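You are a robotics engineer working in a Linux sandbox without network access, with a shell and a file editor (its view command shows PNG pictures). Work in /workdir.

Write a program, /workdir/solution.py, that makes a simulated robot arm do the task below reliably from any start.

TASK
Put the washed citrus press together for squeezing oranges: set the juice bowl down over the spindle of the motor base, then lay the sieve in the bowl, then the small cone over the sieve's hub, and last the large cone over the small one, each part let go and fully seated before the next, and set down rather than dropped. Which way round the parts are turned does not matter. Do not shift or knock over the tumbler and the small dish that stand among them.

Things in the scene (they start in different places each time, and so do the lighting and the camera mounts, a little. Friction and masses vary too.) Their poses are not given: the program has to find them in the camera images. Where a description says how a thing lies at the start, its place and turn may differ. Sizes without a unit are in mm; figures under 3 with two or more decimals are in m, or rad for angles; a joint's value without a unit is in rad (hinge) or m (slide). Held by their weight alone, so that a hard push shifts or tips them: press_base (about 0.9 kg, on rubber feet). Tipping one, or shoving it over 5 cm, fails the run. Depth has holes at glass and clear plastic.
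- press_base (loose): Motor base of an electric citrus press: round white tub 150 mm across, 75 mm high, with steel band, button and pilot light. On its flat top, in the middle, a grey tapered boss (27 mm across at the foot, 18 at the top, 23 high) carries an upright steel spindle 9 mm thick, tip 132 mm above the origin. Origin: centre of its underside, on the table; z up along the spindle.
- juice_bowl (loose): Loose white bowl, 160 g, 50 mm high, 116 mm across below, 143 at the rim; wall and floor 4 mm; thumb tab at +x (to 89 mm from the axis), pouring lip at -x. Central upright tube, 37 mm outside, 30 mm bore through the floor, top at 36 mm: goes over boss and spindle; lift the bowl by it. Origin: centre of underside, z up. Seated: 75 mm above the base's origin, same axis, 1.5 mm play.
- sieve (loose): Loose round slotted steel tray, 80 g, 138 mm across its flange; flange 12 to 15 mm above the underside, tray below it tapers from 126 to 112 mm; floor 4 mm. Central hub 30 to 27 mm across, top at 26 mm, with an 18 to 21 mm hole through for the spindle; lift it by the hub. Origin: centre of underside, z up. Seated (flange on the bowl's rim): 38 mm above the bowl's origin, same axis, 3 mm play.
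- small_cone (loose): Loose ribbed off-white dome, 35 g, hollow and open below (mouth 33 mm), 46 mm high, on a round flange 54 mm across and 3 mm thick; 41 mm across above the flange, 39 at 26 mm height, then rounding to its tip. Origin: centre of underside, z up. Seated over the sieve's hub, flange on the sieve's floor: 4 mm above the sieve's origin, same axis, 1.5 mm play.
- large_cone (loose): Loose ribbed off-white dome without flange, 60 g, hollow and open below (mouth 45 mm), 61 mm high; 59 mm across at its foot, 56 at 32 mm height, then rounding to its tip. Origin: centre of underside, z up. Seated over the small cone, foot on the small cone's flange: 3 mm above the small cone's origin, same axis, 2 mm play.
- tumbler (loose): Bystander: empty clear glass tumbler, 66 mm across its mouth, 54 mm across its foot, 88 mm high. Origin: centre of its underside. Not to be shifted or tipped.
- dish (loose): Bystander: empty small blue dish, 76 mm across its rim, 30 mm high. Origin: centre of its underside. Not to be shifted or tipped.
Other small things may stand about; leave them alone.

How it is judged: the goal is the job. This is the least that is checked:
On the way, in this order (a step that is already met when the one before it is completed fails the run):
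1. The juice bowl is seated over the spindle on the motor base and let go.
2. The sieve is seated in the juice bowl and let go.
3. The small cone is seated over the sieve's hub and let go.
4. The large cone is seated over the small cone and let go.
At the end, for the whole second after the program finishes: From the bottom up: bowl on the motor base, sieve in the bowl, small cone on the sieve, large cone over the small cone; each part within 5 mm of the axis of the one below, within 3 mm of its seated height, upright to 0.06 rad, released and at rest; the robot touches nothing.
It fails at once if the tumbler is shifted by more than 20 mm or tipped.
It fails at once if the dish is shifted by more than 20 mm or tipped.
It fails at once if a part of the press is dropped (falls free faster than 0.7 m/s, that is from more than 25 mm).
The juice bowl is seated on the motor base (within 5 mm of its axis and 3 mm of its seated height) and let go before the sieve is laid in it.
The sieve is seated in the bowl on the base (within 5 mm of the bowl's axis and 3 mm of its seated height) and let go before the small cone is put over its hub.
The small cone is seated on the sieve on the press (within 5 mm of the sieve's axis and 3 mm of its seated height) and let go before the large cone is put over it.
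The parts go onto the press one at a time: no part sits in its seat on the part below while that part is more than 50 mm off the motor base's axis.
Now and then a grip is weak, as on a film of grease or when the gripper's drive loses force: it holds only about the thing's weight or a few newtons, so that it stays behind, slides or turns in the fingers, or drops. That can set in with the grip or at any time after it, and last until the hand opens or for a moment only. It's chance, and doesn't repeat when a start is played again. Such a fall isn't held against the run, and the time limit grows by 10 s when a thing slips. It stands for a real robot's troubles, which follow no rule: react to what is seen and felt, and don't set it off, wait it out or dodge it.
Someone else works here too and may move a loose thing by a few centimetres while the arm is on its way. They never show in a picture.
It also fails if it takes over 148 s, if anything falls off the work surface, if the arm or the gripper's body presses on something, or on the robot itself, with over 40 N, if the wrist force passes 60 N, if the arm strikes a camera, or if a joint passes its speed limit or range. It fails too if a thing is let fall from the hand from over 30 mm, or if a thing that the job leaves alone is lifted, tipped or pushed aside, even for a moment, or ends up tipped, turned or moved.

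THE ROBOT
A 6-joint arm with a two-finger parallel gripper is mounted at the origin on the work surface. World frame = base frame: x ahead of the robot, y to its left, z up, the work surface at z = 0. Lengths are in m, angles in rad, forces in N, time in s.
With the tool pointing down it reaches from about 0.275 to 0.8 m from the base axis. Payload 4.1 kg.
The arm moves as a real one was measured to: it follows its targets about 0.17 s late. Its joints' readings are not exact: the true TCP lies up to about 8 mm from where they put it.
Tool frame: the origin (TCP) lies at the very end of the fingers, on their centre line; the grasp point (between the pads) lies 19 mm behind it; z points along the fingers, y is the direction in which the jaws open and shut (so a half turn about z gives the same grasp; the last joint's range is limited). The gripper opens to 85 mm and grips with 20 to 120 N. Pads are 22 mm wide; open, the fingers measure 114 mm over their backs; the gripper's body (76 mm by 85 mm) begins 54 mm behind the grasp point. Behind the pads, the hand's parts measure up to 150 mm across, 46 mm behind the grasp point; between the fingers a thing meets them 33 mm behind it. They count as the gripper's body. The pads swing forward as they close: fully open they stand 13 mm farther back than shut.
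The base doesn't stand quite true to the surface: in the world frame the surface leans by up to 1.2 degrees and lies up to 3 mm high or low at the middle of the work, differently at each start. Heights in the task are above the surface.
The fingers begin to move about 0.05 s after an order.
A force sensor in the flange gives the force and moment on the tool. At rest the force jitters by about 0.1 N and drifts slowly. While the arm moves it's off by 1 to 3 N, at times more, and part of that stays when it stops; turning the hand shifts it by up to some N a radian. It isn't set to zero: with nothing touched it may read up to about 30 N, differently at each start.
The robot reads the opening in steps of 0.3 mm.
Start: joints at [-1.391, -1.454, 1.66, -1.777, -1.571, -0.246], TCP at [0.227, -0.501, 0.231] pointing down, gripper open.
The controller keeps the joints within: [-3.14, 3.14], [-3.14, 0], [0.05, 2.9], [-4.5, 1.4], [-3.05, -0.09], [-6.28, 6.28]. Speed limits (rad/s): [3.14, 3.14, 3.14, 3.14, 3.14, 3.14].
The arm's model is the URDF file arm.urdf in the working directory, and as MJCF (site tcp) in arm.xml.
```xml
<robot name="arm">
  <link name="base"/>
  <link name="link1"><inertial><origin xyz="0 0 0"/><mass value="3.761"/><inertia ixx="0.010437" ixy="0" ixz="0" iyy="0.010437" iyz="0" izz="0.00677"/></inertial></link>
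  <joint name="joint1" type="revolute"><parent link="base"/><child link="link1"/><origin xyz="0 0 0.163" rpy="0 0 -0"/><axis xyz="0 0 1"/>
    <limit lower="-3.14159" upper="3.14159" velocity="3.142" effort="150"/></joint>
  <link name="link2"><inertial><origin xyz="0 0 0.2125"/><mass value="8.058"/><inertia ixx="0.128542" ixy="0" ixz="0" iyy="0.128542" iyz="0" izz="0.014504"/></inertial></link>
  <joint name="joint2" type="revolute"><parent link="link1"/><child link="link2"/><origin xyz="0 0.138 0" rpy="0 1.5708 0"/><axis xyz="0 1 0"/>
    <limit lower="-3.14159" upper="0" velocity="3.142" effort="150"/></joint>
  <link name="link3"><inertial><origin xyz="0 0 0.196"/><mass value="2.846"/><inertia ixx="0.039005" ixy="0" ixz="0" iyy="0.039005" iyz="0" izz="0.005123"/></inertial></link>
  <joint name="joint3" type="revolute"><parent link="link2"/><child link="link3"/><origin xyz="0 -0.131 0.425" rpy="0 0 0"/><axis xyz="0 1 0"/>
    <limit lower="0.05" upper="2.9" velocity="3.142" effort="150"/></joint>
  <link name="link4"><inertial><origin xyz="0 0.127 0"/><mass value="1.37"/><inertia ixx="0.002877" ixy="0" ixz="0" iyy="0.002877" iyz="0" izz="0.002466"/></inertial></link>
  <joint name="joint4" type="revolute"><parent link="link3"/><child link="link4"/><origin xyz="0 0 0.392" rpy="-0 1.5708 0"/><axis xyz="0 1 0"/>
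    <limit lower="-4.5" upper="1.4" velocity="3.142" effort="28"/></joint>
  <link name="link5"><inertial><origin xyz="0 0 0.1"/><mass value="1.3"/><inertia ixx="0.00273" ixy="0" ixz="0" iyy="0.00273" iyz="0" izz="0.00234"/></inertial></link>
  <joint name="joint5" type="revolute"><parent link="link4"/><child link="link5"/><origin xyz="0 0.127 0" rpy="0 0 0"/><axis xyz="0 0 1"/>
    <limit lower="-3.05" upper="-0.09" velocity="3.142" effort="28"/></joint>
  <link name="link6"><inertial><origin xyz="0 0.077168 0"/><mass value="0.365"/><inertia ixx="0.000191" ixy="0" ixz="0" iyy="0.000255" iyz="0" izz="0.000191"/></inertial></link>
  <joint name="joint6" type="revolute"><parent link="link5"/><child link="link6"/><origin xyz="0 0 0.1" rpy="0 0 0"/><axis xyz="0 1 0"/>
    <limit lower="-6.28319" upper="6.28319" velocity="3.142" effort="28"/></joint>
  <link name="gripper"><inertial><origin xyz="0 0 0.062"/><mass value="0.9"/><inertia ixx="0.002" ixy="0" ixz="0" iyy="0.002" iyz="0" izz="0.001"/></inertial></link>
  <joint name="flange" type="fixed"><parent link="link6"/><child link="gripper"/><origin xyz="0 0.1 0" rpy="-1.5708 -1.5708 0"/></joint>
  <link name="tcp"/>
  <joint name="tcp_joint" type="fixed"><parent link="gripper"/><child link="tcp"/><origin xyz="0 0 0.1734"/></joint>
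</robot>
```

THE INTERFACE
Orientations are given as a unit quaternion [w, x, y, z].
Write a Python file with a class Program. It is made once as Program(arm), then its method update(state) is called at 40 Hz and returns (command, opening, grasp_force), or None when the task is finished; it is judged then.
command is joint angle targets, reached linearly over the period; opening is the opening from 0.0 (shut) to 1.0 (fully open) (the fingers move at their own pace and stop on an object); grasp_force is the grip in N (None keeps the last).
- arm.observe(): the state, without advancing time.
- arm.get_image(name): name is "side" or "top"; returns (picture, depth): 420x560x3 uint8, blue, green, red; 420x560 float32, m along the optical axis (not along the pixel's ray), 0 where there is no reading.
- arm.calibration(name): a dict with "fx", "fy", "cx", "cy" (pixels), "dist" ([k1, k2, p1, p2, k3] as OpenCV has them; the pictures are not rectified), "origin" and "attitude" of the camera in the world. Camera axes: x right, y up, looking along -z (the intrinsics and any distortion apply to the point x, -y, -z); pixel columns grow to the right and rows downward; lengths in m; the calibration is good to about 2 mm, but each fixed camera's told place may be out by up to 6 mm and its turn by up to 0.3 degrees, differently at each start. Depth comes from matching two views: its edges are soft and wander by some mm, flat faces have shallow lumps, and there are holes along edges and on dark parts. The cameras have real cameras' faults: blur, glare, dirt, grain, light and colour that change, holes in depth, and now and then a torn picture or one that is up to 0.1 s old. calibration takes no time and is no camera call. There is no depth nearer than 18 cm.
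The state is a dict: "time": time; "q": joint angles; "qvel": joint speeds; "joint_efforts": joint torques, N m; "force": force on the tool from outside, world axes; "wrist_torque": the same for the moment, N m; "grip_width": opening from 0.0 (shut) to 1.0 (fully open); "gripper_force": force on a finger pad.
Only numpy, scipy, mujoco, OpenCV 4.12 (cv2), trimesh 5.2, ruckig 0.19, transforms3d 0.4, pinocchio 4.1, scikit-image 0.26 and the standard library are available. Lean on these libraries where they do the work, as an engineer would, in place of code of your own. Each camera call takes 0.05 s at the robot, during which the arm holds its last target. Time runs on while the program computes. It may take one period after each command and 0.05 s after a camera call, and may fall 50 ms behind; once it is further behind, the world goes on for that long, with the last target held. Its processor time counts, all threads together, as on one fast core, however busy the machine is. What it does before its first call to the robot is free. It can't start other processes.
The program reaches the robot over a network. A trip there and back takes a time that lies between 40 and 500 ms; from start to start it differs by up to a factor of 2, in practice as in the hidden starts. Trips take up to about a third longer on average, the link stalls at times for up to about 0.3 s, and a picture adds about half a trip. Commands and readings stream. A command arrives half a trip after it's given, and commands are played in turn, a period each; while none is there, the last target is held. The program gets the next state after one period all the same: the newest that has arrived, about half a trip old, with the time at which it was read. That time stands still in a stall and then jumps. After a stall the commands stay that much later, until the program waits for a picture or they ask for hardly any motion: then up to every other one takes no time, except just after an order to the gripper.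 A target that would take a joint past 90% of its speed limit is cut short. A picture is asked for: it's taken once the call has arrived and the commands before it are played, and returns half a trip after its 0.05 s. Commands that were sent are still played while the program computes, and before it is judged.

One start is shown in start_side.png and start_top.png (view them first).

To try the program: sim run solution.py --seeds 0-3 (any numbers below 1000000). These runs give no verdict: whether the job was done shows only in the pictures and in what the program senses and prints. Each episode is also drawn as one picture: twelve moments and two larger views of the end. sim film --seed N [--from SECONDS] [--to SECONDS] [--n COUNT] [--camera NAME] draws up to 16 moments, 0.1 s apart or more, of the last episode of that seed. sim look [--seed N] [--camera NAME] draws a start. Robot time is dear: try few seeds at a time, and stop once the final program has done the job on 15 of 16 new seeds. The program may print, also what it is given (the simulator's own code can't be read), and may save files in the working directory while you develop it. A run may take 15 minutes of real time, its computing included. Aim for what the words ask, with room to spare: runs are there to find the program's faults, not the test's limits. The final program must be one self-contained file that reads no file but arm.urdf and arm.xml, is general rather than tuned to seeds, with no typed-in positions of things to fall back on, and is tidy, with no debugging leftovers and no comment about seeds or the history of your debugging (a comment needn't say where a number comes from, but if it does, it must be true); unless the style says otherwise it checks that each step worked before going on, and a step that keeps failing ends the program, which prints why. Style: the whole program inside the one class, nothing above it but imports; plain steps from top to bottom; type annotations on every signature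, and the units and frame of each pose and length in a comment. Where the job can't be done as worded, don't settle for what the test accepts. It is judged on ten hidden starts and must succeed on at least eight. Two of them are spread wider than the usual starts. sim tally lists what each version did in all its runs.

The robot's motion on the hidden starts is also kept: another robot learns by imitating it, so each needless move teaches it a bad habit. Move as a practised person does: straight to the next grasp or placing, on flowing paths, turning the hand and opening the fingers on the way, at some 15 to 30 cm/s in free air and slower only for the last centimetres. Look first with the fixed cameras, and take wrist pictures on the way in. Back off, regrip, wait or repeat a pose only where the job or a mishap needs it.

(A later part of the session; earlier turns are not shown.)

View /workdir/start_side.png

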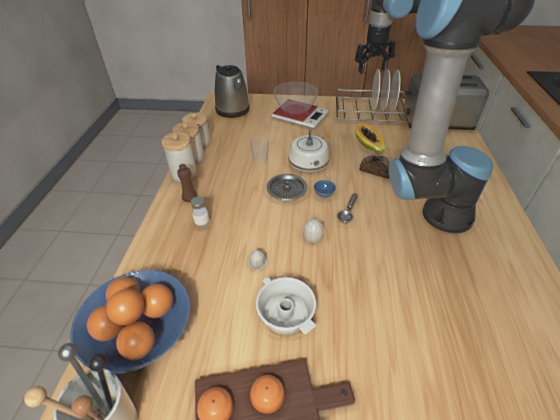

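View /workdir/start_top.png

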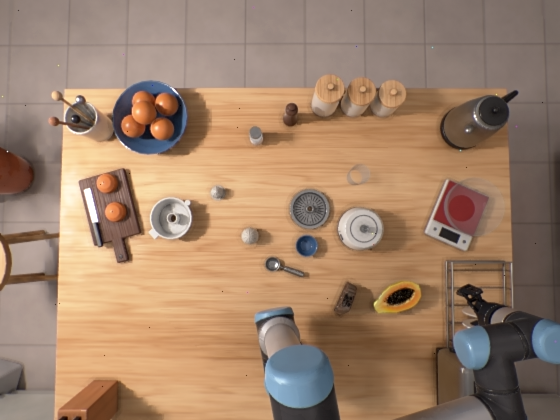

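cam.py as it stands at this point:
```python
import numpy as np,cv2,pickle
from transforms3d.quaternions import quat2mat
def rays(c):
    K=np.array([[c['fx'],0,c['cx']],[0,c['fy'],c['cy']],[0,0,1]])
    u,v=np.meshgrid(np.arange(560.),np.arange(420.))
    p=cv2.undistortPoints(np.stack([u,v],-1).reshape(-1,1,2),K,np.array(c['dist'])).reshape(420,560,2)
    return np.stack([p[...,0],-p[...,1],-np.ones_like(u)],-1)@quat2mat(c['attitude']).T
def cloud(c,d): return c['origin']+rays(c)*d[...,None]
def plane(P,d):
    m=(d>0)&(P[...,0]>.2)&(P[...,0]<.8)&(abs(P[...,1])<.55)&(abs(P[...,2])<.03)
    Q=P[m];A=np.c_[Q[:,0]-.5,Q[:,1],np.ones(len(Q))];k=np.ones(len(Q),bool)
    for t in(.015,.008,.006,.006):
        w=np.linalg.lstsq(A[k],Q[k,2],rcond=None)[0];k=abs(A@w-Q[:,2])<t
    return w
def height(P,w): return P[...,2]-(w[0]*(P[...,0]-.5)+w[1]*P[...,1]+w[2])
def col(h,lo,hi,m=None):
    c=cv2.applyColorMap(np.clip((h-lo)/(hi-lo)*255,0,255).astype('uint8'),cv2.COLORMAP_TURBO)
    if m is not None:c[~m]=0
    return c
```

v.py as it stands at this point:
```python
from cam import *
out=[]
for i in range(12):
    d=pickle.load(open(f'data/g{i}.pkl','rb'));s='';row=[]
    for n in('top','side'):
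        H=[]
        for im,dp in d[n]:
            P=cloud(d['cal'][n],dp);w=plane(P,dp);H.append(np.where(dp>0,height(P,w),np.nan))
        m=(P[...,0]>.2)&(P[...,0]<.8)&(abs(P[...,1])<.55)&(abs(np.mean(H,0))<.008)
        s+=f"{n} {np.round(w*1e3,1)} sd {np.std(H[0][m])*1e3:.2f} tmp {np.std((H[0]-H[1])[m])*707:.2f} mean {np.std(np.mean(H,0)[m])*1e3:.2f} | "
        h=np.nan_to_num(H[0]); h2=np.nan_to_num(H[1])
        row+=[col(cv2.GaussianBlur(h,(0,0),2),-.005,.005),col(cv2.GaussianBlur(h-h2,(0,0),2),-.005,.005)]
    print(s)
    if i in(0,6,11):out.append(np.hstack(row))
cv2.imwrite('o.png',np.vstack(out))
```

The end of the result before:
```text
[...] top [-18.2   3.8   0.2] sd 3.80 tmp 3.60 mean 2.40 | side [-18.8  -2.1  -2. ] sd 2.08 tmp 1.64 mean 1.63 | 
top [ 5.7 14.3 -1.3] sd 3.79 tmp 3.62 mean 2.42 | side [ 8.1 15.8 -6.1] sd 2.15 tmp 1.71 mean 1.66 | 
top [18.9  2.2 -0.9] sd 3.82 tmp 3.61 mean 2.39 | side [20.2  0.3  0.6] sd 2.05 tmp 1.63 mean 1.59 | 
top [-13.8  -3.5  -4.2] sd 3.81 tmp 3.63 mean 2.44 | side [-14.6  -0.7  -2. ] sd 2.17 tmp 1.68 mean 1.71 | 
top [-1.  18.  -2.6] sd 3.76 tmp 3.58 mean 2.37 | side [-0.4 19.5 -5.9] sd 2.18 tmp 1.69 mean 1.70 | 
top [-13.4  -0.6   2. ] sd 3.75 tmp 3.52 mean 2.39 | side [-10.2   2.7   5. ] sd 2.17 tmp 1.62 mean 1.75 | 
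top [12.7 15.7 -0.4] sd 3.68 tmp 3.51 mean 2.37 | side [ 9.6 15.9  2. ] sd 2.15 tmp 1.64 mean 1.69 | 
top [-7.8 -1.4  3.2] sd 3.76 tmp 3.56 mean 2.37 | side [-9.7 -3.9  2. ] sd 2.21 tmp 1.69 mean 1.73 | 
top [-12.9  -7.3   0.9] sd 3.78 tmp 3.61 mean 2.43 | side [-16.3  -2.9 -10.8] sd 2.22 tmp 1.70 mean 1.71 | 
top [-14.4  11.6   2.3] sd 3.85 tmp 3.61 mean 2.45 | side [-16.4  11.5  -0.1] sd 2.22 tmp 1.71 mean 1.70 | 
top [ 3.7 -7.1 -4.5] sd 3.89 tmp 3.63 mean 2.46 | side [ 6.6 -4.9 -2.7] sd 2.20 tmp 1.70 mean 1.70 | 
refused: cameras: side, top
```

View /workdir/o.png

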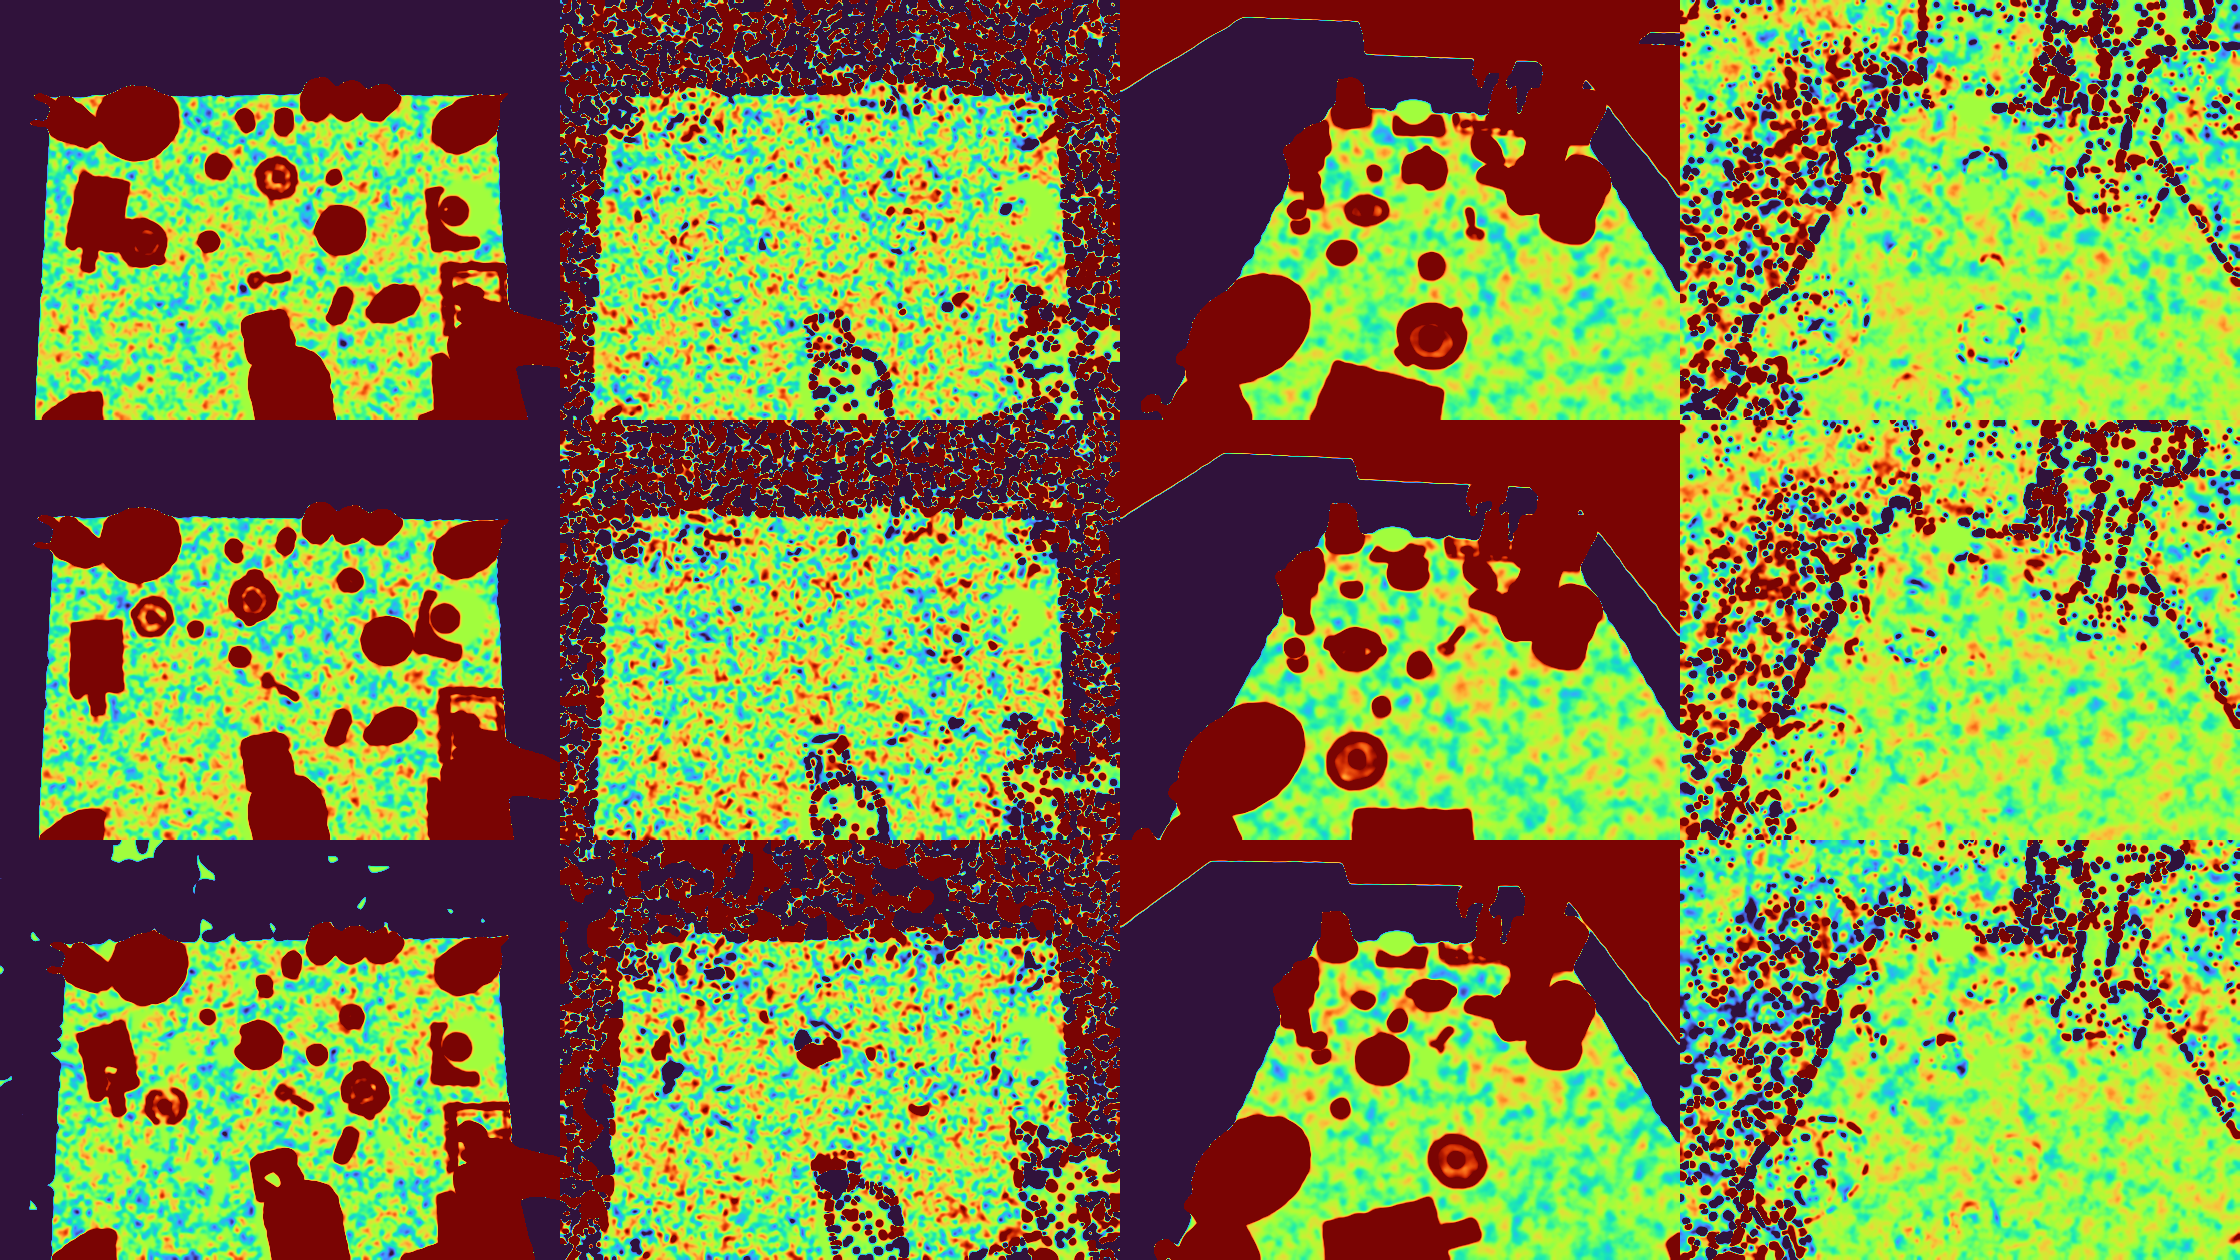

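```bash
cd /workdir; cat > probe.py <<'E'
import numpy as np, pickle, mujoco, glob
from scipy.spatial.transform import Rotation as Ro
class Program:
    def __init__(self, arm):
        self.arm=arm; self.m=mujoco.MjModel.from_xml_path('arm.xml'); self.d=mujoco.MjData(self.m)
        self.s=arm.observe(); self.q=self.s['q'].copy(); self.g=self.run(); self.op=1.; self.log=[]
    def fk(self,q):
        self.d.qpos[:]=q; mujoco.mj_kinematics(self.m,self.d); mujoco.mj_comPos(self.m,self.d)
        return self.d.site_xpos[0].copy(),self.d.site_xmat[0].reshape(3,3).copy()
    def ik(self,p,R):
        q=self.q.copy();J=np.zeros((6,6))
        for _ in range(4):
            a,B=self.fk(q); mujoco.mj_jacSite(self.m,self.d,J[:3],J[3:],0)
            q+=np.linalg.solve(J,np.r_[p-a,Ro.from_matrix(R@B.T).as_rotvec()])
        return q
    def move(self,p,yaw):
        a,B=self.fk(self.q); R=Ro.from_euler('z',yaw).as_matrix()@np.array([[0,1,0],[1,0,0],[0,0,-1.]])
        w=Ro.from_matrix(R@B.T).as_rotvec(); n=int(40*max(.6,np.linalg.norm(p-a)/.22,np.linalg.norm(w)/1))
        for i in range(1,n+1):
            t=i/n;s=t**3*(10-15*t+6*t*t)
            self.q=self.ik(a+s*(p-a),Ro.from_rotvec(w*s).as_matrix()@B); yield
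        for i in range(16): yield
    def run(self):
        D={'cal':{n:self.arm.calibration(n) for n in('top','side')},'shots':[]}
        print(self.fk(self.q))
        def shot(): 
            D['shots'].append({'side':self.arm.get_image('side'),'top':self.arm.get_image('top'),'s':self.arm.observe(),'T':self.fk(self.arm.observe()['q'])})
        shot()
        for p,op in(((.45,-.3,.2),.75),((.62,-.05,.18),.45),((.45,.1,.2),1.),((.45,.33,.2),.75)):
            self.op=op
            yield from self.move(np.array(p),0); shot()
        D['log']=self.log
        pickle.dump(D,open('data/p%d.pkl'%len(glob.glob('data/p*.pkl')),'wb'))
    def update(self,s):
        self.s=s
        try: next(self.g)
        except StopIteration: return None
        self.log.append((s,self.q.copy(),self.op))
        return self.q,self.op,20
E
sim run probe.py --seeds 0; sim run probe.py --seeds 11;  cat > v.py <<'E'
from cam import *
rows=[]
for k in(0,1):
  D=pickle.load(open(f'data/p{k}.pkl','rb'));c=D['cal']['side'];R=quat2mat(c['attitude']);r1=[];r2=[]
  for s in D['shots'][1:]:
    im,dp=s['side'];v=R.T@(s['T'][0]+[0,0,.08]-c['origin']);u0=int(c['cx']+c['fx']*v[0]/-v[2]);v0=max(60,int(c['cy']-c['fy']*v[1]/-v[2]))
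    sl=np.s_[v0-60:v0+60,u0-50:u0+50]
    r1.append(im[sl]);r2.append(col(dp,-v[2]-.15,-v[2]+.1,dp>0)[sl])
  rows+=[np.hstack(r1),np.hstack(r2)][k:]
cv2.imwrite('o.png',cv2.resize(np.vstack(rows),None,fx=4,fy=4,interpolation=cv2.INTER_NEAREST))
D=pickle.load(open(f'data/p0.pkl','rb'))
cv2.imwrite('o2.png',np.vstack([np.hstack([s[n][0] for s in D['shots'][1:]]) for n in('top','side')]))
E
python3 v.py; ls pics
```

View /workdir/o.png

View /workdir/o2.png

```text
seed 0: ran (11.35 s)
  peaks (forces smoothed over 0.04 s; joint_speed as a share of its limit): {'wrist_N': 1.38, 'joint_speed': 0.47}
  printed:
    (array([ 0.22717062, -0.50086917,  0.23129953]), array([[ 4.13056766e-01, -9.10705280e-01, -9.76037378e-06],
           [-9.10705280e-01, -4.13056766e-01,  1.32471553e-05],
           [-1.60958427e-05,  3.41699682e-06, -1.00000000e+00]]))
seed 0 drawn, picture: /workdir/pics/film_13_0.png
1 run
seed 11: ran (10.85 s)
  peaks (forces smoothed over 0.04 s; joint_speed as a share of its limit): {'wrist_N': 1.37, 'joint_speed': 0.47}
  printed:
    (array([ 0.22718458, -0.50087436,  0.23130774]), array([[ 4.13045838e-01, -9.10710237e-01, -3.32601255e-06],
           [-9.10710237e-01, -4.13045838e-01, -2.21732099e-05],
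           [ 1.88195736e-05,  1.21875857e-05, -1.00000000e+00]]))
seed 11 drawn, picture: /workdir/pics/film_14_11.png
1 run
film_13_0.png
film_14_11.png
```

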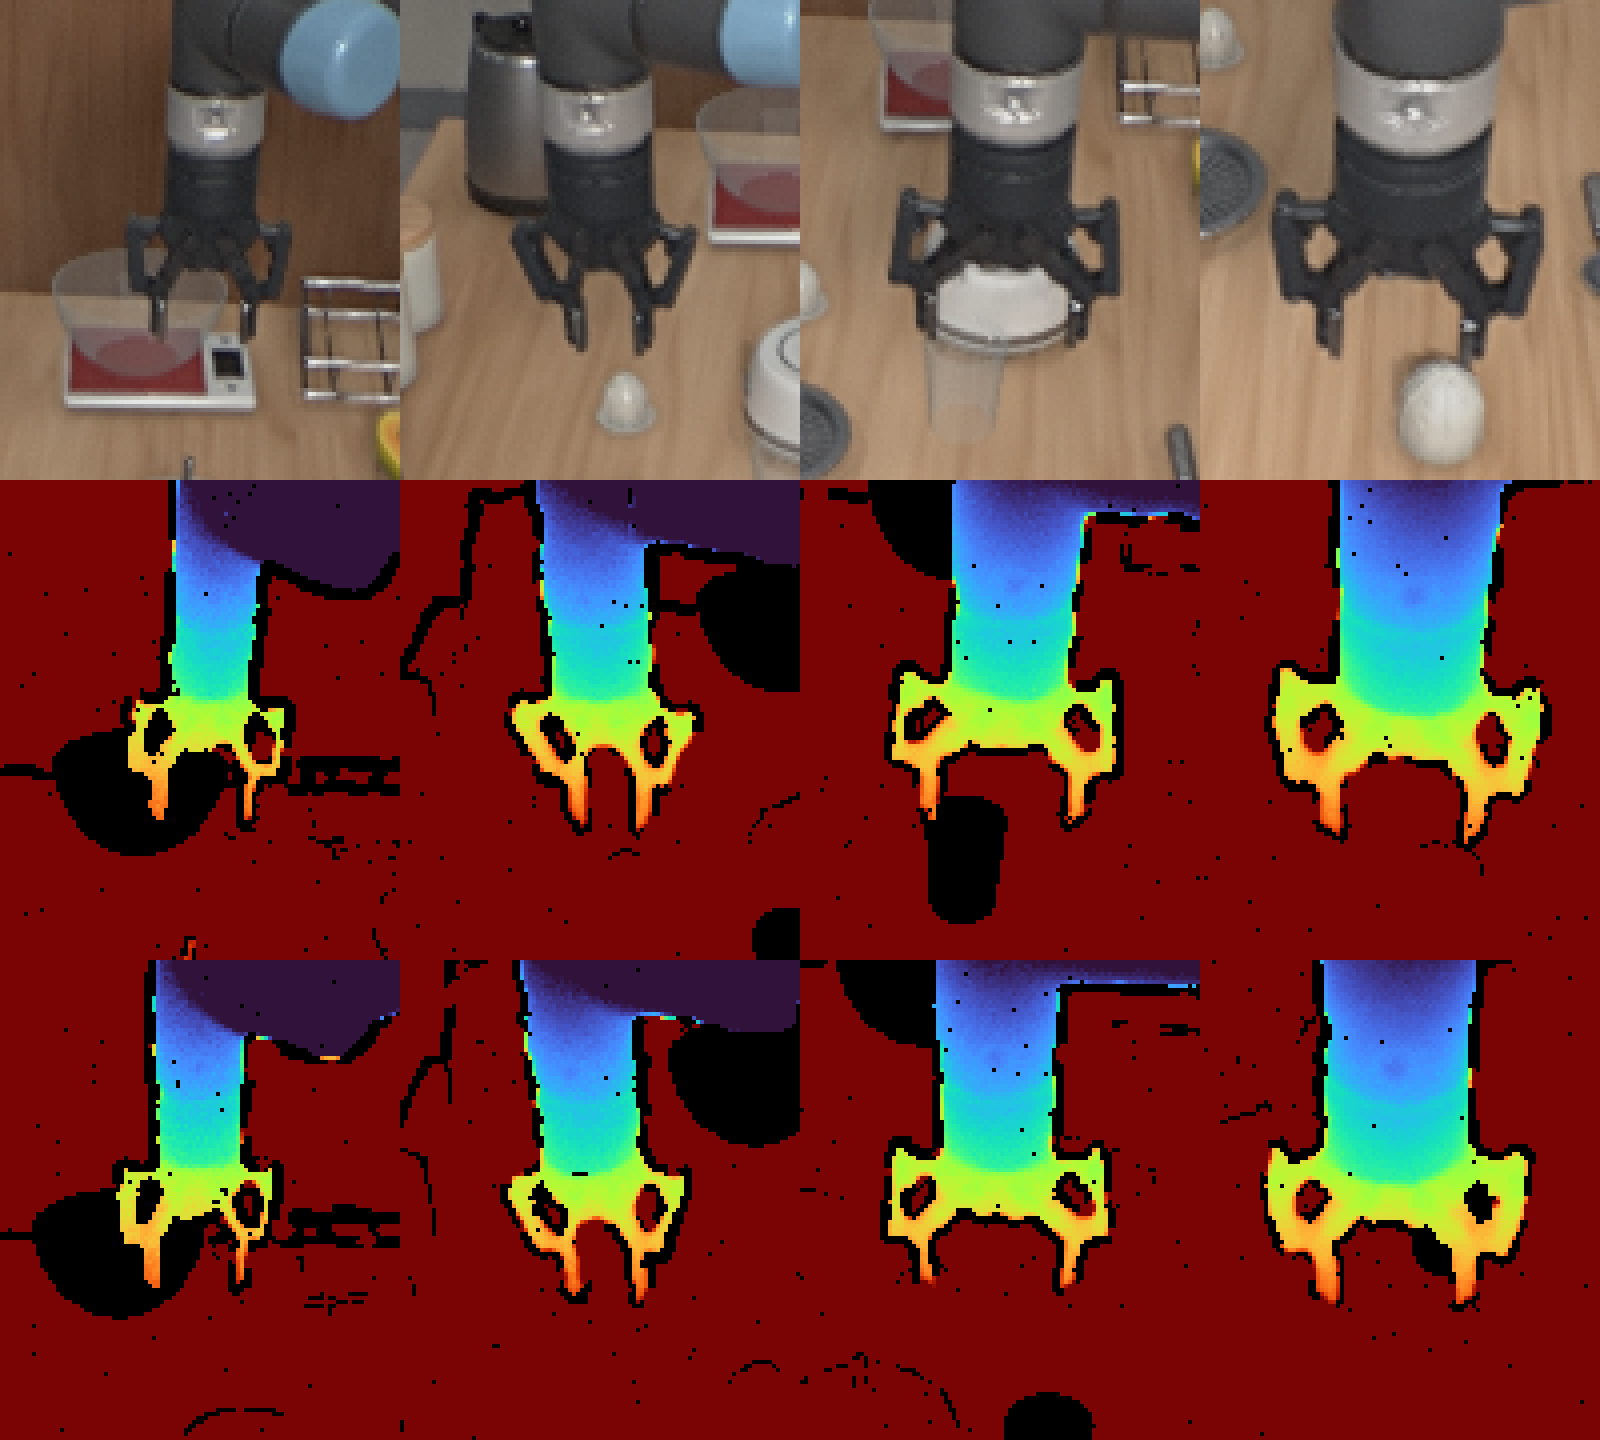

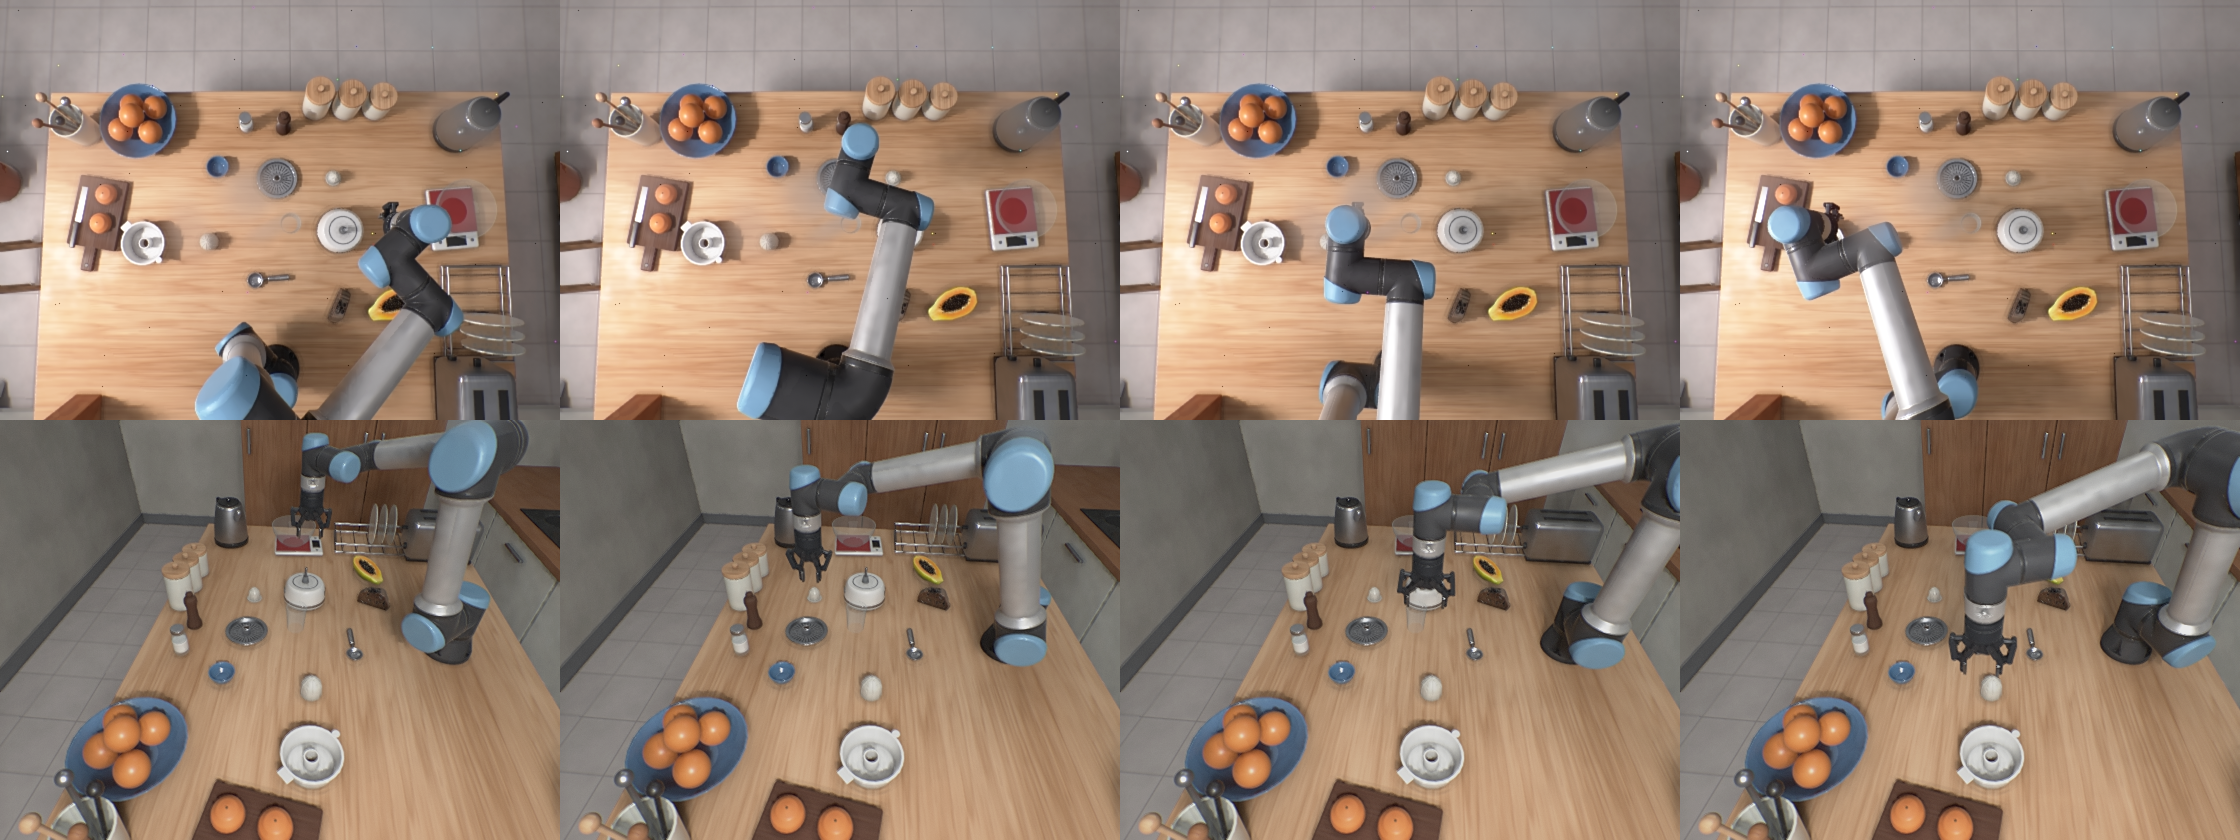

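```bash
cd /workdir; python3 -c "import matplotlib; print(matplotlib.__version__)"; cat > v.py <<'E'
from cam import *
from scipy.optimize import least_squares
rows=[]
for k in(0,1):
  D=pickle.load(open(f'data/p{k}.pkl','rb'));row=[]
  for s in D['shots']:
    p,R=s['T'];R=R@np.diag([1,-1,-1])
    img=np.full((440*2,160*2,3),255,'uint8')
    for z in range(0,440,20):cv2.line(img,(0,879-2*z),(320,879-2*z),(200,200,200) if z%100 else (0,0,0))
    for r in range(0,160,10):cv2.line(img,(2*r,0),(2*r,880),(220,220,220))
    dp=s['side'][1];P=(cloud(D['cal']['side'],dp)[dp>0]-p)@R*1e3
    m=(np.hypot(P[:,0],P[:,1])<55)&(P[:,2]>110)&(P[:,2]<165);Q=P[m]
    f=least_squares(lambda x:np.hypot(Q[:,0]-x[0],Q[:,1]-x[1])-x[2],[0,0,37],loss='cauchy').x
    print(k,len(Q),f.round(1),(R@[*f[:2],0]).round(1))
    for n,c in(('top',(0,0,255)),('side',(255,0,0))):
      dp=s[n][1];P=(cloud(D['cal'][n],dp)[dp>0]-p)@R*1e3
      r=np.hypot(P[:,0]-f[0],P[:,1]-f[1]);m=(r<150)&(P[:,2]>-20)&(P[:,2]<430)
      img[(879-2*P[m,2]).astype(int).clip(0,879),(2*r[m]).astype(int)]=c
    row.append(img)
  rows.append(np.hstack(row))
cv2.imwrite('o.png',np.vstack(rows))
L=D['log']
for s,q,op in L[::5][:45]: print(round(s['time'],3),(s['q']-q).round(4)[:3],s['force'].round(2),s['wrist_torque'].round(3),round(s['grip_width'],3),op)
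E
python3 v.py
```

View /workdir/o.png

```text
0 293 [-4.7  3.2 32.8] [1.  5.6 0. ]
0 320 [ 9.1  1.4 30.5] [-1.4  9.1  0. ]
0 424 [ 4.4  2.1 33.6] [-2.1  4.4  0. ]
0 541 [ 0.4 -0.3 36.7] [ 0.3  0.4 -0. ]
0 691 [ 2.1  0.1 34.7] [-0.1  2.1 -0. ]
1 280 [ 5.   4.5 33.2] [ 6.2 -2.7 -0. ]
1 299 [-2.2 -6.3 34.5] [ 6.3 -2.2  0. ]
1 370 [-0.9 -5.2 34.1] [ 5.2 -0.9  0. ]
1 446 [-3.3 -5.6 35.2] [ 5.6 -3.3 -0. ]
1 602 [-4.  -5.4 36.8] [ 5.4 -4.   0. ]
0.0 [-0.  0. -0.] [-8.94  5.75 -6.89] [ 0.038  0.011 -0.037] 1.001 0.75
0.442 [-0.0008  0.0003 -0.0005] [-8.94  5.94 -6.91] [ 0.04   0.016 -0.032] 1.001 0.75
0.567 [-0.0042  0.0018 -0.0027] [-9.08  6.05 -6.98] [ 0.034  0.019 -0.036] 0.832 0.75
0.692 [-0.0114  0.0047 -0.0072] [-8.96  5.43 -7.15] [ 0.023  0.031 -0.032] 0.75 0.75
0.817 [-0.0217  0.0085 -0.0132] [-8.4   4.75 -6.81] [ 0.012  0.04  -0.03 ] 0.75 0.75
0.942 [-0.0341  0.0125 -0.0196] [-8.38  4.36 -6.84] [ 0.009  0.039 -0.025] 0.75 0.75
1.067 [-0.0477  0.0159 -0.0253] [-9.02  5.65 -7.15] [ 0.007  0.051 -0.012] 0.75 0.75
1.192 [-0.0617  0.0178 -0.0295] [-8.74  5.21 -6.35] [-0.017  0.054 -0.005] 0.75 0.75
1.317 [-0.075   0.0178 -0.0313] [-8.87  4.71 -6.64] [-0.011  0.058  0.005] 0.75 0.75
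1.442 [-0.087   0.0157 -0.0304] [-7.2   2.99 -7.92] [-0.021  0.062  0.026] 0.75 0.75
1.567 [-0.0967  0.0115 -0.027 ] [-7.24  5.37 -5.69] [-0.031  0.06   0.05 ] 0.75 0.75
1.692 [-0.1033  0.0059 -0.0216] [-7.52  7.3  -6.57] [-0.039  0.058  0.072] 0.75 0.75
1.817 [-0.1062 -0.0005 -0.0149] [-5.82  6.25 -5.44] [-0.056  0.043  0.094] 0.75 0.75
1.942 [-0.105  -0.0068 -0.0079] [-6.71  6.75 -6.57] [-0.062  0.031  0.096] 0.75 0.75
2.067 [-0.0997 -0.0121 -0.0012] [-6.48  7.88 -6.82] [-0.077  0.015  0.112] 0.75 0.75
2.192 [-0.0907 -0.0156  0.004 ] [-5.41  7.68 -8.61] [-0.079 -0.008  0.104] 0.75 0.75
2.317 [-0.0787 -0.0171  0.0075] [-3.97  7.83 -8.11] [-0.09  -0.026  0.088] 0.75 0.75
2.442 [-0.0646 -0.0165  0.0089] [-5.84  9.07 -5.5 ] [-0.08  -0.04   0.084] 0.75 0.75
2.567 [-0.0494 -0.0141  0.0086] [-6.47 10.15 -6.29] [-0.081 -0.06   0.071] 0.75 0.75
2.692 [-0.0343 -0.0106  0.0068] [-5.96 10.3  -5.99] [-0.081 -0.069  0.059] 0.75 0.75
2.817 [-0.0206 -0.0066  0.0045] [-4.41  9.49 -5.87] [-0.074 -0.074  0.052] 0.75 0.75
2.942 [-0.0098 -0.0032  0.0022] [-6.42 10.51 -5.88] [-0.084 -0.08   0.041] 0.75 0.75
3.067 [-0.0033 -0.0011  0.0008] [-6.72 10.74 -6.24] [-0.096 -0.071  0.04 ] 0.75 0.75
3.192 [-0.0008 -0.0003  0.0002] [-7.08 10.38 -6.66] [-0.11  -0.073  0.044] 0.75 0.75
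3.317 [-0.0002 -0.0001  0.0001] [-7.16 10.23 -6.77] [-0.105 -0.065  0.042] 0.75 0.75
3.808 [-0.0003 -0.     -0.    ] [-7.08 10.33 -6.69] [-0.111 -0.056  0.047] 0.75 0.45
3.933 [-0.0095 -0.0004 -0.0005] [-7.02 10.3  -6.99] [-0.114 -0.062  0.046] 0.744 0.45
4.058 [-0.04   -0.0025 -0.001 ] [-7.24 10.1  -7.03] [-0.142 -0.034  0.041] 0.537 0.45
4.183 [-0.0883 -0.0091  0.0021] [-8.39  9.9  -7.76] [-0.194  0.005  0.045] 0.449 0.45
4.308 [-0.1399 -0.0235  0.0138] [-7.42  9.77 -8.47] [-0.218  0.019  0.04 ] 0.449 0.45
4.433 [-0.1794 -0.0454  0.0359] [-6.57 11.16 -7.21] [-0.211  0.014  0.04 ] 0.449 0.45
4.558 [-0.1955 -0.0687  0.0632] [-9.08  9.28 -7.4 ] [-0.171 -0.012  0.044] 0.449 0.45
4.683 [-0.1849 -0.0838  0.0847] [-7.01 10.47 -7.29] [-0.116 -0.045  0.041] 0.449 0.45
4.808 [-0.1516 -0.0831  0.0897] [-7.45 11.55 -6.58] [-0.067 -0.094  0.034] 0.449 0.45
4.933 [-0.1051 -0.0658  0.0744] [-5.62 10.48 -6.89] [-0.017 -0.124  0.033] 0.449 0.45
5.058 [-0.0573 -0.0388  0.0452] [-8.22  9.61 -5.65] [ 0.015 -0.135  0.027] 0.449 0.45
5.183 [-0.0219 -0.0154  0.0183] [-6.71 12.28 -6.38] [ 0.015 -0.136  0.042] 0.449 0.45
5.308 [-0.0058 -0.0043  0.0051] [-6.98 10.96 -6.54] [-0.032 -0.102  0.042] 0.449 0.45
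5.433 [-0.0013 -0.001   0.0012] [-7.12 10.48 -6.37] [-0.071 -0.082  0.039] 0.449 0.45
5.558 [-0.0003 -0.0001  0.0002] [-6.98 10.29 -6.54] [-0.089 -0.064  0.037] 0.449 1.0
6.05 [-0.0039  0.0107 -0.0131] [-6.89 10.44 -6.48] [-0.098 -0.059  0.042] 0.449 1.0
6.175 [-0.0196  0.0521 -0.0624] [-6.93 10.21 -6.77] [-0.131 -0.099  0.041] 0.618 1.0
6.3 [-0.0467  0.1141 -0.1309] [-5.72  9.29 -7.45] [-0.204 -0.177  0.047] 0.828 1.0
6.425 [-0.0771  0.1659 -0.1784] [-5.57  9.87 -8.62] [-0.214 -0.187  0.037] 0.998 1.0
6.55 [-0.0997  0.1835 -0.182 ] [-5.95 10.74 -7.12] [-0.171 -0.147  0.045] 1.001 1.0
Traceback (most recent call last):
  File "<string>", line 1, in <module>
    import matplotlib; print(matplotlib.__version__)
    ^^^^^^^^^^^^^^^^^
ModuleNotFoundError: No module named 'matplotlib'
```

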